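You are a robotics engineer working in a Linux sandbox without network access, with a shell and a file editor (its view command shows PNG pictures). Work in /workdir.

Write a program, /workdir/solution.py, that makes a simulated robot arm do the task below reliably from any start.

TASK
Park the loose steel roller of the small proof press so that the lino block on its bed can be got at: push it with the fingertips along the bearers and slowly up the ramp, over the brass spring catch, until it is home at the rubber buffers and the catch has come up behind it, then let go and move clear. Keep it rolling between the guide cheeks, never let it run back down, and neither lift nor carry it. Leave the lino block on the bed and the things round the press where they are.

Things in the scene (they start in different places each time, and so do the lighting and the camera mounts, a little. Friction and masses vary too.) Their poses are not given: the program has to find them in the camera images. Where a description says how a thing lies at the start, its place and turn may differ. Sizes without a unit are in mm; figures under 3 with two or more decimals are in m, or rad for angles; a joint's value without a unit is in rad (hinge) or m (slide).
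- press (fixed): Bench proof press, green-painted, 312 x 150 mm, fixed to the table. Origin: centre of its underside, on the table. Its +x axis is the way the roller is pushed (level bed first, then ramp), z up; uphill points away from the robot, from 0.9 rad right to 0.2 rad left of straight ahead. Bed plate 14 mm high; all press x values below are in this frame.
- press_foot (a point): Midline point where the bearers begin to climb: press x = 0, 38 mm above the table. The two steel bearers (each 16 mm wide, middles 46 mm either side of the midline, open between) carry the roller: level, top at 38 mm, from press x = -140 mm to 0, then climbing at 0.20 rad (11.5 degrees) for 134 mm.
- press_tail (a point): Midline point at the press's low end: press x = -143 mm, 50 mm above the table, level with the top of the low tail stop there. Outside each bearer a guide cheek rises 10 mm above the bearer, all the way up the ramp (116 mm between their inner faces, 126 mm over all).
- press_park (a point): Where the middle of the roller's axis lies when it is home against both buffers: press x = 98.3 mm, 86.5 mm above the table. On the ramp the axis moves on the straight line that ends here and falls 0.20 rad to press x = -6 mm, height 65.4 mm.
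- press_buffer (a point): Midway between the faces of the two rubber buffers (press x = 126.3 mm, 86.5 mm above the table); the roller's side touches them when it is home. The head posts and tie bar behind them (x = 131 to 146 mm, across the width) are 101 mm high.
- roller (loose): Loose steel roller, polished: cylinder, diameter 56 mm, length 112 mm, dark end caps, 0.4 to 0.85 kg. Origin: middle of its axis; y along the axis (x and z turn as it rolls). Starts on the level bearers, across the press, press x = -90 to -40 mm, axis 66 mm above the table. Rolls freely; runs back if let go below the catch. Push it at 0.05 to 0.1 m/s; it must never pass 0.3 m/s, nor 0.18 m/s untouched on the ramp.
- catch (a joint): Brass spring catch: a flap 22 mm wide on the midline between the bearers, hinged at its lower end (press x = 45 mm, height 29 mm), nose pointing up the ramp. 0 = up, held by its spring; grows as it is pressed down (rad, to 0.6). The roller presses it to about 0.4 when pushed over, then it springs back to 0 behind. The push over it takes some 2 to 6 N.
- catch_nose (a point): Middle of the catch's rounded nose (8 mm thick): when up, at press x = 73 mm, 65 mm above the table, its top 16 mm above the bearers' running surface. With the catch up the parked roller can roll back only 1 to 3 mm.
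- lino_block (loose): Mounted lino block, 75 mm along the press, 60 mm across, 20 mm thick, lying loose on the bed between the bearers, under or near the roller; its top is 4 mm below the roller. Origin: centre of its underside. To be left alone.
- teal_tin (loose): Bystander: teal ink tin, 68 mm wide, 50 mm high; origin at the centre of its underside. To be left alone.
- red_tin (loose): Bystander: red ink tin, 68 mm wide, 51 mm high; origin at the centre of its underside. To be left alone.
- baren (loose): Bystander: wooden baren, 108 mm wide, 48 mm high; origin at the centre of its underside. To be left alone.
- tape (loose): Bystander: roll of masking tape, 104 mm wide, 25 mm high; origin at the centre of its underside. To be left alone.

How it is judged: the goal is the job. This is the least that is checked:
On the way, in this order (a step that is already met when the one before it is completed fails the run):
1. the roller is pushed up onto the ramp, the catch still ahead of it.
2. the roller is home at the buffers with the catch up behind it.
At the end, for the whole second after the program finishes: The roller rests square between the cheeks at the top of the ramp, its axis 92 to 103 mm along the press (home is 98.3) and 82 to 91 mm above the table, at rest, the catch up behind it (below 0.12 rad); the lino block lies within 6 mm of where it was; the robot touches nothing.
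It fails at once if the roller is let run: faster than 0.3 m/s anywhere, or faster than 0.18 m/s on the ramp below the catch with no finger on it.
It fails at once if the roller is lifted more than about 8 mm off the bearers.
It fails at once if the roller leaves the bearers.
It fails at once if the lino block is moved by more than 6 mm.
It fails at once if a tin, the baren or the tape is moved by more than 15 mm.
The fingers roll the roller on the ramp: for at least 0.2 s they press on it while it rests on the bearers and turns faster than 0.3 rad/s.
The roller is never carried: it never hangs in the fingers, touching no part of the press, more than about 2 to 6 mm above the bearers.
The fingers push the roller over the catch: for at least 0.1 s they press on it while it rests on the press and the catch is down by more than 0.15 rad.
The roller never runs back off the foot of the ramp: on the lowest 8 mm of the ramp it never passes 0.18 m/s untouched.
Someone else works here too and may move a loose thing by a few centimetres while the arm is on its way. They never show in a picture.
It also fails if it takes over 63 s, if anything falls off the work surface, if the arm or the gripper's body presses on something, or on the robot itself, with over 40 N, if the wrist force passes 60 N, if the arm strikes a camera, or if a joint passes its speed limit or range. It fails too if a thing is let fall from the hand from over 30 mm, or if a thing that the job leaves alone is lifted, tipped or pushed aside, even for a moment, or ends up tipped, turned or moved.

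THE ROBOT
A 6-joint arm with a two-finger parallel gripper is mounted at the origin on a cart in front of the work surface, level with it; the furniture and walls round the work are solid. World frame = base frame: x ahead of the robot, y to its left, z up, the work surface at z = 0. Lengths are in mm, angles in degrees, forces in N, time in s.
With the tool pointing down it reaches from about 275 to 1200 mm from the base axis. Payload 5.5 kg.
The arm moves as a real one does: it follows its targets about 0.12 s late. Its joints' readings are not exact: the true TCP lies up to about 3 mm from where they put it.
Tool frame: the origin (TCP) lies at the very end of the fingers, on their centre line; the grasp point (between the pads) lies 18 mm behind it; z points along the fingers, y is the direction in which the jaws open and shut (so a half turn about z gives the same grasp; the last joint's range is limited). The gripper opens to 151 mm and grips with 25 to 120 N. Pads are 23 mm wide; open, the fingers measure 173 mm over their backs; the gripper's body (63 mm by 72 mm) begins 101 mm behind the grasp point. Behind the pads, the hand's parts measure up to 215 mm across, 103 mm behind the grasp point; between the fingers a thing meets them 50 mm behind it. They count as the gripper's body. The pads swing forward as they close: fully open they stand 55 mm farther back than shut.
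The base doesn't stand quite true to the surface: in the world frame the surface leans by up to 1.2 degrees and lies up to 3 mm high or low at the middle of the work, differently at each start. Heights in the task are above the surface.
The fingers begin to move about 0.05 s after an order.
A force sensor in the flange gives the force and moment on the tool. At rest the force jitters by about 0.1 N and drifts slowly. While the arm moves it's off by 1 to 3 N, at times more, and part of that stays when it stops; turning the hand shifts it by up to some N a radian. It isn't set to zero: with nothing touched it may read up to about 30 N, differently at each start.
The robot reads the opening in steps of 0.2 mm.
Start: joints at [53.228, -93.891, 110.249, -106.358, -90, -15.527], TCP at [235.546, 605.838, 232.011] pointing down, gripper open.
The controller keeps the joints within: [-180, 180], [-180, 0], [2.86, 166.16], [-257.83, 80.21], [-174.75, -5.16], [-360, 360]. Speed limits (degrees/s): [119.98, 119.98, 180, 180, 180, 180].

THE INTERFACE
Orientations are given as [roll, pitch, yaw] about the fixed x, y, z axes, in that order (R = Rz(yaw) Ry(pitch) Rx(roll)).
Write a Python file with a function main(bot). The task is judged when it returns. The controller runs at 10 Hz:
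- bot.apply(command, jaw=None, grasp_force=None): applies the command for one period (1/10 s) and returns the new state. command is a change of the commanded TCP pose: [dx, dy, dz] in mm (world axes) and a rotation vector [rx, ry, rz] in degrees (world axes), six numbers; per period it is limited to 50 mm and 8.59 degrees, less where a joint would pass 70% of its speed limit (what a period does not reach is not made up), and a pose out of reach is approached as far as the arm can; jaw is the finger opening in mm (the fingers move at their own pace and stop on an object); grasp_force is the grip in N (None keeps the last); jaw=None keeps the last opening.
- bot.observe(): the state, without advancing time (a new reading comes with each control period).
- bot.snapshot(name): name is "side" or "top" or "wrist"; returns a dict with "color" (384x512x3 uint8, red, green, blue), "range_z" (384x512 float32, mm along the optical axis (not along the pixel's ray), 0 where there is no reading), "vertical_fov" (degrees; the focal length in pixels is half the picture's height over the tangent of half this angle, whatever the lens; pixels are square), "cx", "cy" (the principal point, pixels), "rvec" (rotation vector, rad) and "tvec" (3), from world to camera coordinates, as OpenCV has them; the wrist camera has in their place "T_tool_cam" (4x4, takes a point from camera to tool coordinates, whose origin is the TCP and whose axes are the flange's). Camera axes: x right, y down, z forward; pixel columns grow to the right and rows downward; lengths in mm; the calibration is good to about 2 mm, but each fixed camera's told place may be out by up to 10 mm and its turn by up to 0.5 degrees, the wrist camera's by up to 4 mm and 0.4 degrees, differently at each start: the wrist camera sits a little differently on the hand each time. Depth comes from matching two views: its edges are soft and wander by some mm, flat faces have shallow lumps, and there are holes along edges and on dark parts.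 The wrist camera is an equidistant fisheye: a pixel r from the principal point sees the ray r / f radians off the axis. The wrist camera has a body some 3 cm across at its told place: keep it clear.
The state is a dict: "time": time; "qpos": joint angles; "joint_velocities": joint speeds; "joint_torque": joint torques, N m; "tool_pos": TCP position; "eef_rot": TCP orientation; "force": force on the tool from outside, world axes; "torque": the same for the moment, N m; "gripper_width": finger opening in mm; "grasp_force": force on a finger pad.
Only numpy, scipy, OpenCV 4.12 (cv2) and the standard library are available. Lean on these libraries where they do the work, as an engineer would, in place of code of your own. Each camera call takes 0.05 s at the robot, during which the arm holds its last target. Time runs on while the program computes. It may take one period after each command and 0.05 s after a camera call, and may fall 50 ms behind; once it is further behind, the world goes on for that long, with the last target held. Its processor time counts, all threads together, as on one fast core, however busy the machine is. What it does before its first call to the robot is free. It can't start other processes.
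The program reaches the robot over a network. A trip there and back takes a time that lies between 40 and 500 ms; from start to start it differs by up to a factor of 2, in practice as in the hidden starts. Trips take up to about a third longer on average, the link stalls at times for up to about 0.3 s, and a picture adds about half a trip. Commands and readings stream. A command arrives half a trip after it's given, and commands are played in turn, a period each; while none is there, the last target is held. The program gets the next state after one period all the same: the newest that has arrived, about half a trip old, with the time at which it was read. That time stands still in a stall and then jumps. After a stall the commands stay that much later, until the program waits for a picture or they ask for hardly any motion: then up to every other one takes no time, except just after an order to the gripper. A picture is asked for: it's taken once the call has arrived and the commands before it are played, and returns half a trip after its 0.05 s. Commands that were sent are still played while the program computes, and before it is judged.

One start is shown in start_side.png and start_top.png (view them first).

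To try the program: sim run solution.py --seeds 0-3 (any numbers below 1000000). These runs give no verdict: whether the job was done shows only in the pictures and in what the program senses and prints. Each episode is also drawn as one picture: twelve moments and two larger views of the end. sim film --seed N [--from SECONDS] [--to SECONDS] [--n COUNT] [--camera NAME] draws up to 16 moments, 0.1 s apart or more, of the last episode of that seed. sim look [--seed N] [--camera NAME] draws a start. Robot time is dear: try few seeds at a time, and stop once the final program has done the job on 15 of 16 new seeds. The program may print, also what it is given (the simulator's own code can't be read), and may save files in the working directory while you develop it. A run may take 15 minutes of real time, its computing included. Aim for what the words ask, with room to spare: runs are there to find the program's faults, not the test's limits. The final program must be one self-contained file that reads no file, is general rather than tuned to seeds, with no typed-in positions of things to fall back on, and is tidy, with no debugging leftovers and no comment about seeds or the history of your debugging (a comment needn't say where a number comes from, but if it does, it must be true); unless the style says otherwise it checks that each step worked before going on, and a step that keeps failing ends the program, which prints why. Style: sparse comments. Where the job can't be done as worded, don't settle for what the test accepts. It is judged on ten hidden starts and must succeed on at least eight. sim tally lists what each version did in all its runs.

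View /workdir/start_side.png

View /workdir/start_top.png

```bash
cd /workdir; ls -la; sim --help; nproc; python3 -V
```

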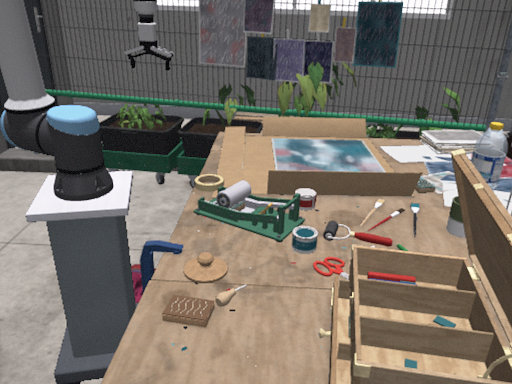

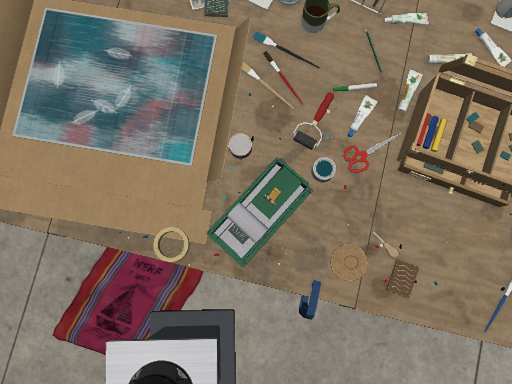

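```text
total 644
drwxr-xr-x  3 agent agent   4096 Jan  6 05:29 .
drwxr-xr-x 23 root  root    4096 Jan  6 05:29 ..
drwxr-xr-x  2 agent agent   4096 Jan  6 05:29 pics
-rw-r--r--  1 agent agent 341222 Jan  1  1970 start_side.png
-rw-r--r--  1 agent agent 300776 Jan  1  1970 start_top.png
usage: sim [-h] {run,look,film,tally} ...

positional arguments:
  {run,look,film,tally}

options:
  -h, --help            show this help message and exit
4
Python 3.13.15
```

```bash
cd /workdir; for c in run look film tally; do sim $c --help; done; sim look --seed 1; sim look --seed 2 --camera top; sim look --seed 1 --camera wrist; ls pics; python3 -c "import matplotlib"; pip list 2>/dev/null
```

```text
usage: sim run [-h] [--seeds SEEDS] [--film] program

positional arguments:
  program

options:
  -h, --help     show this help message and exit
  --seeds SEEDS
  --film
usage: sim look [-h] [--seed SEED] [--camera CAMERA]

options:
  -h, --help       show this help message and exit
  --seed SEED
  --camera CAMERA
usage: sim film [-h] [--seed SEED] [--from START] [--to STOP] [--n N]
                [--camera CAMERA]

options:
  -h, --help       show this help message and exit
  --seed SEED
  --from START
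  --to STOP
  --n N
  --camera CAMERA
usage: sim tally [-h] [program]

positional arguments:
  program

options:
  -h, --help  show this help message and exit
picture: /workdir/pics/look_1.png
picture: /workdir/pics/look_2.png
picture: /workdir/pics/look_3.png
look_1.png
look_2.png
look_3.png
Traceback (most recent call last):
  File "<string>", line 1, in <module>
    import matplotlib
ModuleNotFoundError: No module named 'matplotlib'
```

View /workdir/pics/look_1.png

View /workdir/pics/look_2.png

View /workdir/pics/look_3.png

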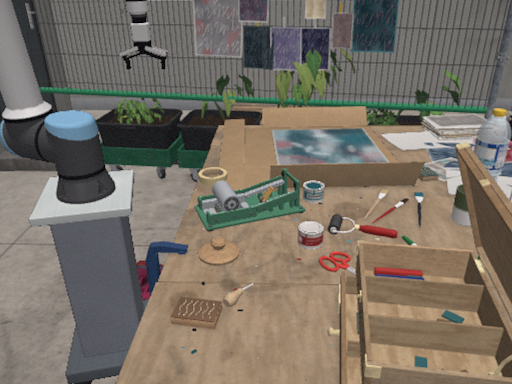

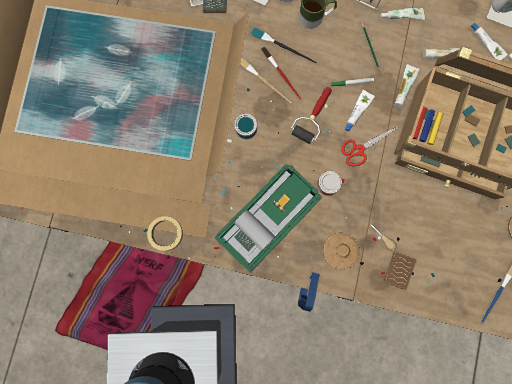

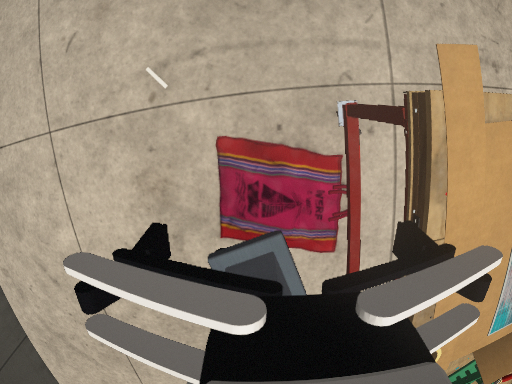

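```bash
cd /workdir; mkdir -p dev data; cat > dev/grab.py <<'E'
import pickle, time, numpy as np
def main(bot):
    s=bot.observe(); print(s)
    d={n:bot.snapshot(n) for n in ("top","side","wrist")}
    d['state']=s
    for n in ("top","side","wrist"): print(n,{k:v for k,v in d[n].items() if k not in("color","range_z")})
    print(bot.observe()['time'])
    pickle.dump(d,open('/workdir/data/g_%d.pkl'%(time.time()*1000),'wb'))
E
sim run dev/grab.py --seeds 0-3; ls data
```

```text
seed 0: ran (3.22 s)
  peaks (forces smoothed over 0.04 s; joint_speed as a share of its limit): {'wrist_N': 0.04, 'joint_speed': 0.0}
  printed:
    {'time': 0.0, 'qpos': array([  53.22768157,  -93.89063347,  110.24871672, -106.35812064,
            -90.00019199,  -15.52741506]), 'joint_velocities': array([ 0.03468645, -0.01993087, -0.06873448, -0.04383453, -0.0590878 ,
            0.00874615]), 'joint_torque': array([ 9.53060691e-03, -4.10151912e+01, -4.71094873e+01, -4.52661021e+00,
           -2.41934653e-02,  5.19479538e-03]), 'tool_pos': array([235.54539477, 605.83558249, 232.0091595 ]), 'eef_rot': array([1.79999805e+02, 1.53616938e-05, 6.87550966e+01]), 'force': array([  9.65875861,  18.59729312, -31.15258019]), 'torque': array([ 0.44741677, -0.56682495, -0.19810899]), 'grasp_force': 0.0, 'gripper_width': 150.72000000000003}
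    top {'vertical_fov': 44.9369797867364, 'cx': 255.37257310611952, 'cy': 192.6121609185998, 'rvec': array([ 2.13580888, -2.13782305,  0.15549375]), 'tvec': array([-271.81960463,  570.97326547, 1313.15638957])}
    side {'vertical_fov': 47.18933062859089, 'cx': 260.9036388868698, 'cy': 194.89975662006958, 'rvec': array([ 1.97907846, -0.25894035,  0.12846627]), 'tvec': array([-596.35401073,   25.55845206, 1494.23008679])}
    wrist {'vertical_fov': 65.70646984690485, 'cx': 255.89122225067482, 'cy': 194.25021384841483, 'T_tool_cam': array([[-1.25465086e-03, -9.50369128e-01, -3.11122077e-01,
             8.34010316e+01],
           [ 9.99998048e-01, -1.66721416e-03,  1.06009980e-03,
            -2.13966852e+01],
           [-1.52619326e-03, -3.11120140e-01,  9.50369365e-01,
            -2.23741521e+02],
           [ 0.00000000e+00,  0.00000000e+00,  0.00000000e+00,
             1.00000000e+00]])}
    1.7333
seed 1: ran (2.47 s)
  peaks (forces smoothed over 0.04 s; joint_speed as a share of its limit): {'wrist_N': 0.04, 'joint_speed': 0.0}
  printed:
    {'time': 0.0, 'qpos': array([  53.22779799,  -93.89052198,  110.24855436, -106.35823595,
            -90.00016304,  -15.5271026 ]), 'joint_velocities': array([-0.0152662 , -0.00133235, -0.02915129, -0.01686606,  0.07548894,
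            0.06253741]), 'joint_torque': array([-8.91648411e-01, -3.94089973e+01, -4.73997885e+01, -4.58500889e+00,
           -2.85448450e-02,  1.18866057e-02]), 'tool_pos': array([235.54549392, 605.83817834, 232.01007491]), 'eef_rot': array([ 1.79999788e+02, -1.52495207e-04,  6.87549006e+01]), 'force': array([  2.77860591, -17.70570026,  -8.03247621]), 'torque': array([-0.18013353,  0.07866192, -0.21366928]), 'grasp_force': 0.0, 'gripper_width': 150.72000000000003}
    top {'vertical_fov': 44.9369797867364, 'cx': 255.37257310611952, 'cy': 192.6121609185998, 'rvec': array([ 2.14412179, -2.1848246 ,  0.12799256]), 'tvec': array([-273.85028419,  538.34836454, 1321.67793062])}
    side {'vertical_fov': 47.18933062859089, 'cx': 260.9036388868698, 'cy': 194.89975662006958, 'rvec': array([ 2.03124883, -0.25041205,  0.11464154]), 'tvec': array([-601.66266893,  -11.13934235, 1502.57465571])}
    wrist {'vertical_fov': 65.70646984690485, 'cx': 255.89122225067482, 'cy': 194.25021384841483, 'T_tool_cam': array([[-1.25465086e-03, -9.50369128e-01, -3.11122077e-01,
             8.34008112e+01],
           [ 9.99998048e-01, -1.66721416e-03,  1.06009980e-03,
            -2.13945710e+01],
           [-1.52619326e-03, -3.11120140e-01,  9.50369365e-01,
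            -2.23741473e+02],
           [ 0.00000000e+00,  0.00000000e+00,  0.00000000e+00,
             1.00000000e+00]])}
    1.0667
seed 2: ran (2.48 s)
  peaks (forces smoothed over 0.04 s; joint_speed as a share of its limit): {'wrist_N': 0.03, 'joint_speed': 0.0}
  printed:
    {'time': 0.0, 'qpos': array([  53.22795499,  -93.89052368,  110.24861883, -106.35812801,
            -90.00029584,  -15.52700505]), 'joint_velocities': array([-0.02326435, -0.03055492,  0.06059207, -0.0017138 ,  0.07412469,
           -0.05181086]), 'joint_torque': array([ 2.20621822e-01, -4.14192491e+01, -4.70384779e+01, -4.51275728e+00,
           -1.87872091e-02, -9.19621839e-03]), 'tool_pos': array([235.54374666, 605.83715936, 232.00911582]), 'eef_rot': array([1.79999706e+02, 4.75409029e-05, 6.87549600e+01]), 'force': array([ -0.72186396,  -6.7664117 , -26.72801056]), 'torque': array([ 0.24274565,  0.3598407 , -0.09550958]), 'grasp_force': 0.0, 'gripper_width': 150.72000000000003}
    top {'vertical_fov': 44.9369797867364, 'cx': 255.37257310611952, 'cy': 192.6121609185998, 'rvec': array([ 2.09733033, -2.16438198,  0.14520852]), 'tvec': array([-265.8321829 ,  564.57061927, 1339.10212238])}
    side {'vertical_fov': 47.18933062859089, 'cx': 260.9036388868698, 'cy': 194.89975662006958, 'rvec': array([ 1.97292141, -0.2378542 ,  0.13532889]), 'tvec': array([-609.86239257,   41.92014242, 1497.40109327])}
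    wrist {'vertical_fov': 65.70646984690485, 'cx': 255.89122225067482, 'cy': 194.25021384841483, 'T_tool_cam': array([[-1.25465086e-03, -9.50369128e-01, -3.11122077e-01,
             8.34018529e+01],
           [ 9.99998048e-01, -1.66721416e-03,  1.06009980e-03,
            -2.13918554e+01],
           [-1.52619326e-03, -3.11120140e-01,  9.50369365e-01,
            -2.23741460e+02],
           [ 0.00000000e+00,  0.00000000e+00,  0.00000000e+00,
             1.00000000e+00]])}
    1.0667
seed 3: ran (2.59 s)
  peaks (forces smoothed over 0.04 s; joint_speed as a share of its limit): {'wrist_N': 0.04, 'joint_speed': 0.0}
  printed:
    {'time': 0.0, 'qpos': array([  53.22784399,  -93.89054707,  110.24851721, -106.35814322,
            -90.00000749,  -15.52716044]), 'joint_velocities': array([-0.03494444,  0.03344195,  0.00307308,  0.02527649, -0.01252788,
           -0.02987068]), 'joint_torque': array([ 1.05020027e+00, -4.17042183e+01, -4.69863660e+01, -4.48809374e+00,
            4.39015090e-02, -1.84070923e-03]), 'tool_pos': array([235.54395504, 605.83877215, 232.01058793]), 'eef_rot': array([ 1.79999946e+02, -1.64753769e-04,  6.87550044e+01]), 'force': array([ 8.77083779, -0.03350372,  0.82252885]), 'torque': array([-0.006293  , -0.11375667, -0.0520771 ]), 'grasp_force': 0.0, 'gripper_width': 150.72000000000003}
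    top {'vertical_fov': 44.9369797867364, 'cx': 255.37257310611952, 'cy': 192.6121609185998, 'rvec': array([ 2.12236134, -2.14967266,  0.16103437]), 'tvec': array([-280.74067333,  551.66767939, 1325.40009853])}
    side {'vertical_fov': 47.18933062859089, 'cx': 260.9036388868698, 'cy': 194.89975662006958, 'rvec': array([ 2.00694414, -0.20158027,  0.19249555]), 'tvec': array([-610.84908426,  -33.65595307, 1486.48486699])}
    wrist {'vertical_fov': 65.70646984690485, 'cx': 255.89122225067482, 'cy': 194.25021384841483, 'T_tool_cam': array([[-1.25465086e-03, -9.50369128e-01, -3.11122077e-01,
             8.34007496e+01],
           [ 9.99998048e-01, -1.66721416e-03,  1.06009980e-03,
            -2.13952860e+01],
           [-1.52619326e-03, -3.11120140e-01,  9.50369365e-01,
            -2.23741484e+02],
           [ 0.00000000e+00,  0.00000000e+00,  0.00000000e+00,
             1.00000000e+00]])}
    1.175
4 run
g_1799213438685.pkl
g_1799213438718.pkl
g_1799213438901.pkl
g_1799213439347.pkl
```

```bash
cd /workdir; cat > dev/v1.py <<'E'
import pickle,glob,numpy as np,cv2
from scipy.spatial.transform import Rotation as R
rows=[]
for f in sorted(glob.glob('data/g_*')):
    d=pickle.load(open(f,'rb'))['top']
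    z=d['range_z'];v,u=np.indices(z.shape);fo=192/np.tan(np.radians(d['vertical_fov'])/2)
    P=np.stack([(u-d['cx'])/fo*z,(v-d['cy'])/fo*z,z],-1)
    W=(P-d['tvec'])@R.from_rotvec(d['rvec']).as_matrix()
    h=cv2.applyColorMap(np.clip((W[...,2]+20)*2,0,255).astype('u1'),cv2.COLORMAP_JET);h[z==0]=0
    hsv=cv2.cvtColor(d['color'],cv2.COLOR_RGB2HSV)
    m=cv2.inRange(hsv,(60,90,30),(85,255,255))
    c=np.hstack([a[130:290,180:360] for a in (d['color'][...,::-1],h,np.dstack([m]*3))])
    rows.append(cv2.resize(c,None,fx=2.5,fy=2.5,interpolation=cv2.INTER_NEAREST))
    print(np.median(W[(m>0)&(z>0)],0),np.percentile(hsv[130:290,180:360][m[130:290,180:360]>0],[5,50,95],axis=0))
cv2.imwrite('pics/a.png',np.vstack(rows))
E
python3 dev/v1.py
```

View /workdir/pics/a.png

```text
[ 554.5311502  -254.68982072   12.85190009] [[ 72. 104.  84.]
 [ 74. 118. 128.]
 [ 75. 126. 134.]]
[ 518.33543685 -357.7941894    23.74741046] [[ 73. 105.  75.]
 [ 74. 117. 111.]
 [ 75. 127. 116.]]
[ 516.74927473 -362.21210464   17.77360225] [[ 75. 100.  92.]
 [ 76. 112. 136.]
 [ 76. 121. 143.]]
[ 546.33458234 -277.06684324   23.11862689] [[ 73.  106.   66. ]
 [ 74.  115.  116. ]
 [ 75.  125.  127.7]]
```

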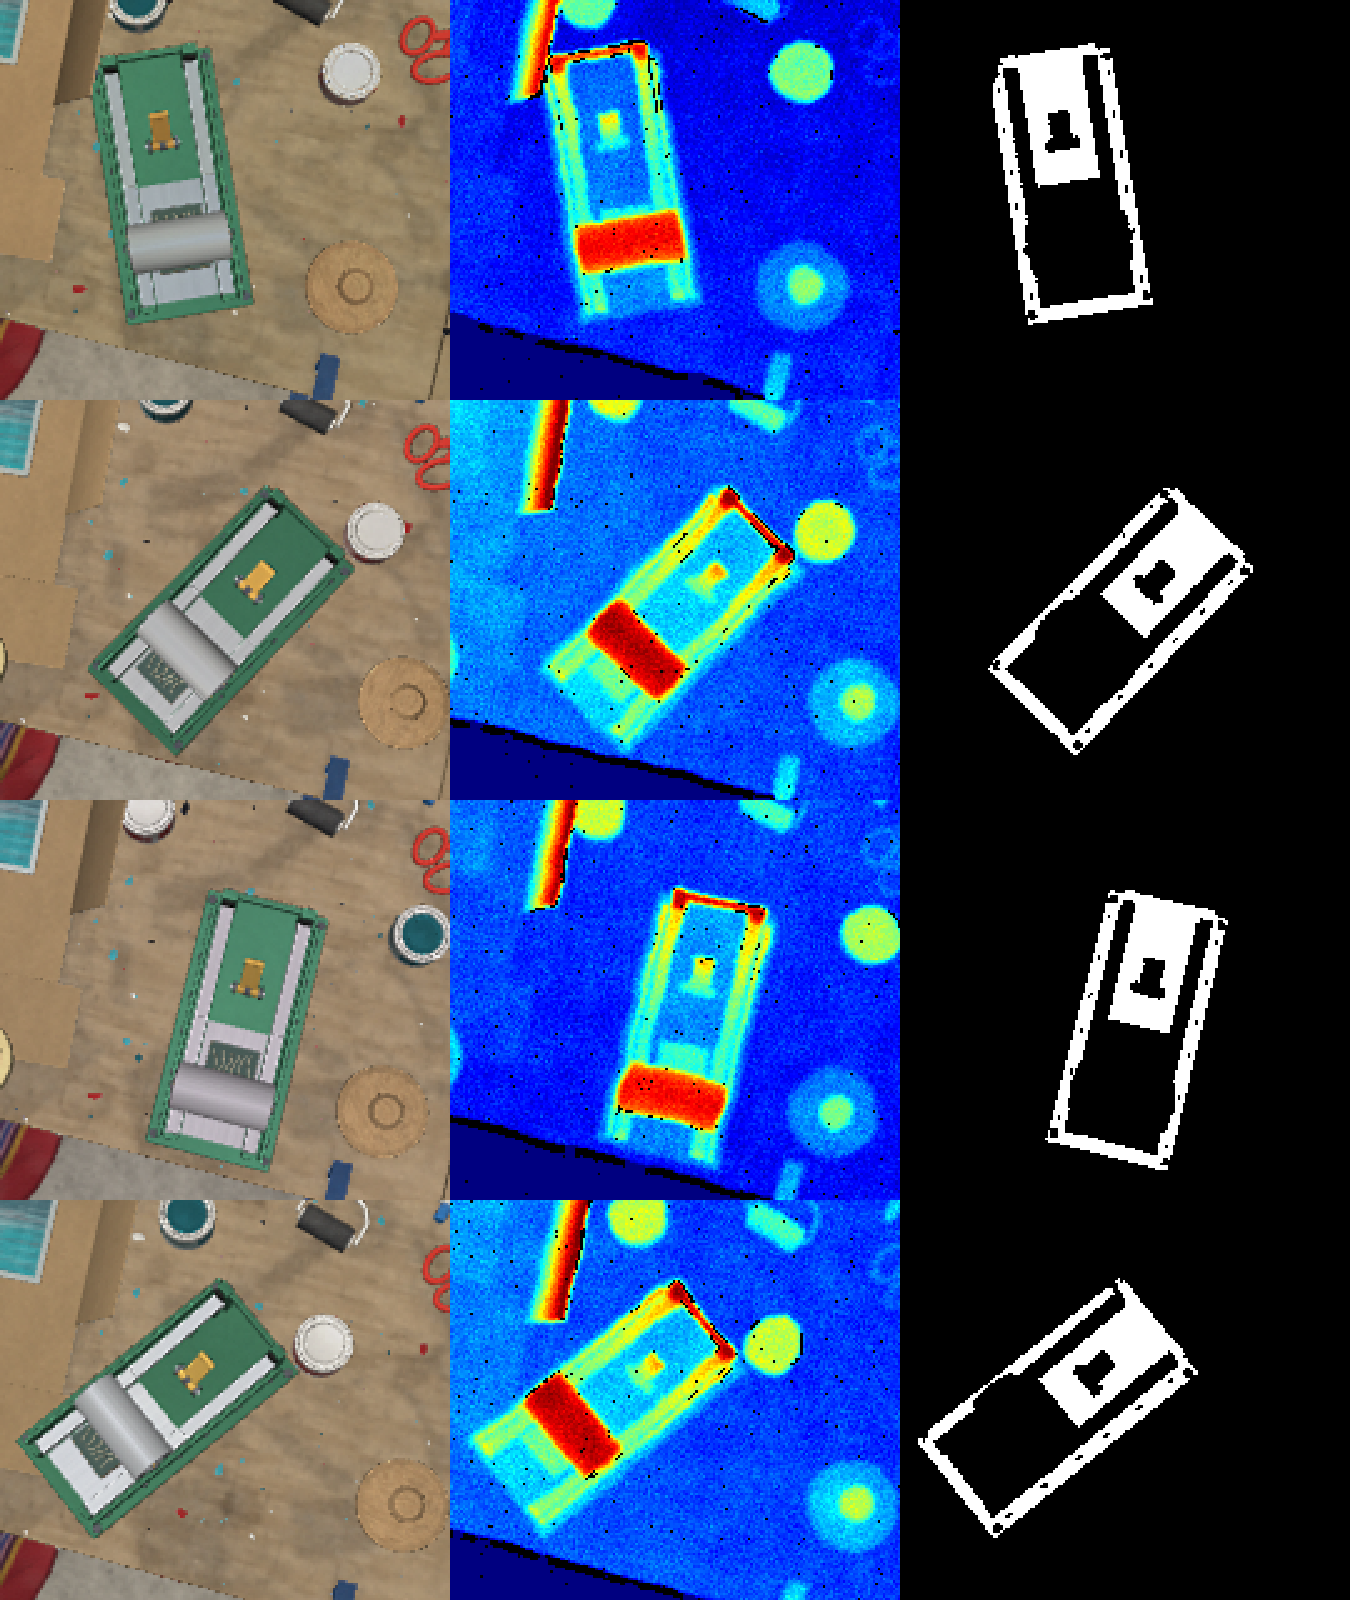

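```bash
cd /workdir; cat > dev/grab2.py <<'E'
import pickle, time, numpy as np, cv2
from scipy.spatial.transform import Rotation as R
def main(bot):
    s=bot.observe()
    d=bot.snapshot('top'); out={'top':d,'w':[],'log':[]}
    z=d['range_z'];v,u=np.indices(z.shape);fo=192/np.tan(np.radians(d['vertical_fov'])/2)
    P=np.stack([(u-d['cx'])/fo*z,(v-d['cy'])/fo*z,z],-1)
    W=(P-d['tvec'])@R.from_rotvec(d['rvec']).as_matrix()
    m=cv2.inRange(cv2.cvtColor(d['color'],cv2.COLOR_RGB2HSV),(66,85,30),(82,255,255))
    n,l,st,_=cv2.connectedComponentsWithStats(m); k=1+np.argmax(st[1:,4])
    p=W[(l==k)&(z>0)]
    c,(a,b),an=cv2.minAreaRect(p[:,:2].astype('f4'))
    if a<b: an+=90
    an=(an+110)%180-110
    print(c,a,b,an); out['press']=(c,an)
    Rp=R.from_euler('z',an,degrees=True); o=np.r_[c,0]
    cur=[s['tool_pos'].copy(),R.from_euler('xyz',s['eef_rot'],degrees=True)]
    def go(p,r,n,jaw=None):
        p0,r0=cur; rv=(r*r0.inv()).as_rotvec(degrees=True)
        t=np.linspace(0,1,n+1); t=t*t*(3-2*t)
        for dt in np.diff(t): out['log'].append(bot.apply(np.r_[(p-p0)*dt,rv*dt],jaw=jaw))
        cur[:]=p,r
    def snap():
        for i in range(5): out['log'].append(bot.apply(np.zeros(6)))
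        w=bot.snapshot('wrist'); s=bot.apply(np.zeros(6)); w['s']=s; out['w'].append(w)
        print(s['time'],s['tool_pos']-cur[0],s['gripper_width'],s['force'],s['qpos'])
    Rt=Rp*R.from_euler('y',-20,degrees=True)*R.from_euler('x',180,degrees=True)
    go(np.array([500,150,300.]),R.from_euler('xyz',[180,0,20],degrees=True),20,38)
    go(o+Rp.apply([-60,0,200]),Rt,22); snap()
    go(o+Rp.apply([-40,0,135]),Rt,8); snap()
    go(o+Rp.apply([-130,0,135]),Rt,8); snap()
    go(o+Rp.apply([-130,0,135]),Rt,8,0); snap()
    out['side']=bot.snapshot('side')
    pickle.dump(out,open('/workdir/data/h_%d.pkl'%(time.time()*1000),'wb'))
E
sim run dev/grab2.py --seeds 0-1; cat > dev/v2.py <<'E'
import pickle,glob,numpy as np,cv2
d=pickle.load(open(sorted(glob.glob('data/h_*'))[0],'rb'))
rows=[]
for w in d['w']:
    z=w['range_z'];h=cv2.applyColorMap(np.clip((z-100)*.7,0,255).astype('u1'),cv2.COLORMAP_JET);h[z==0]=0
    rows.append(np.hstack([w['color'][...,::-1],h]))
cv2.imwrite('pics/a.png',cv2.resize(np.vstack(rows),None,fx=1.3,fy=1.3))
E
python3 dev/v2.py
```

View /workdir/pics/a.png

```text
seed 0: ran (14.34 s)
  peaks (forces smoothed over 0.04 s; joint_speed as a share of its limit): {'wrist_N': 1.78, 'joint_speed': 0.38}
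  printed:
    (516.8005981445312, -234.0186309814453) 148.32676696777344 310.19683837890625 -50.904640197753906
    5.9167 [-0.00036151  0.00068833  0.00928768] 37.92 [ 13.69500298   7.8550268  -28.78090892] [ -37.41162655 -118.47039755  137.29492057 -128.31564656  -94.57743387
       12.70665912]
    7.9583 [-0.00040816  0.00160318  0.00015541] 37.92 [ 13.65145238   7.26470588 -28.66750903] [ -38.11567968 -112.3958347   141.4444264  -138.59046644  -94.34212267
       12.04111815]
    10.0833 [-0.00026112  0.00241264  0.00042772] 37.92 [ 13.89230018   7.00803129 -29.20756847] [ -34.27501485 -123.21802984  146.17285922 -132.18098147  -95.61725296
       15.67757345]
    12.1167 [-0.00048593  0.00057583  0.0021824 ] -0.0 [ 13.99165231   6.90091067 -29.23673704] [ -34.27517974 -123.21816919  146.17279639 -132.18093861  -95.6173098
       15.67760943]
seed 1: ran (12.64 s)
  peaks (forces smoothed over 0.04 s; joint_speed as a share of its limit): {'wrist_N': 1.37, 'joint_speed': 0.41}
  printed:
    (505.53204345703125, -259.1123046875) 310.2068786621094 148.8663330078125 8.072027206420898
    5.4417 [ 0.00024438 -0.00127884  0.00043215] 37.92 [ -2.53933183 -17.89309474  -8.38911738] [ -66.99784442 -117.387387    133.74822222 -111.71797303  -70.70254547
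      -74.15857147]
    7.2167 [ 0.00063265 -0.00260047  0.00201338] 37.92 [ -2.77667787 -17.62397557  -8.337626  ] [ -64.19544688 -112.32082761  138.35720732 -122.36235162  -70.98782095
      -71.2072455 ]
    9.0583 [ 0.00038353  0.00079181 -0.00098763] 37.92 [ -2.82019213 -17.99080361  -9.02970168] [ -77.91359582 -120.85321719  141.31961334 -111.92598469  -70.05122438
      -85.72917742]
    10.875 [ 0.00153457 -0.00035676  0.00219183] -0.0 [ -2.67995507 -17.90881714  -9.07537715] [ -77.91368121 -120.85327082  141.31936248 -111.92573343  -70.05100987
      -85.72895674]
seed 0 drawn, picture: /workdir/pics/film_6_0.png
seed 1 drawn, picture: /workdir/pics/film_6_1.png
2 run
```

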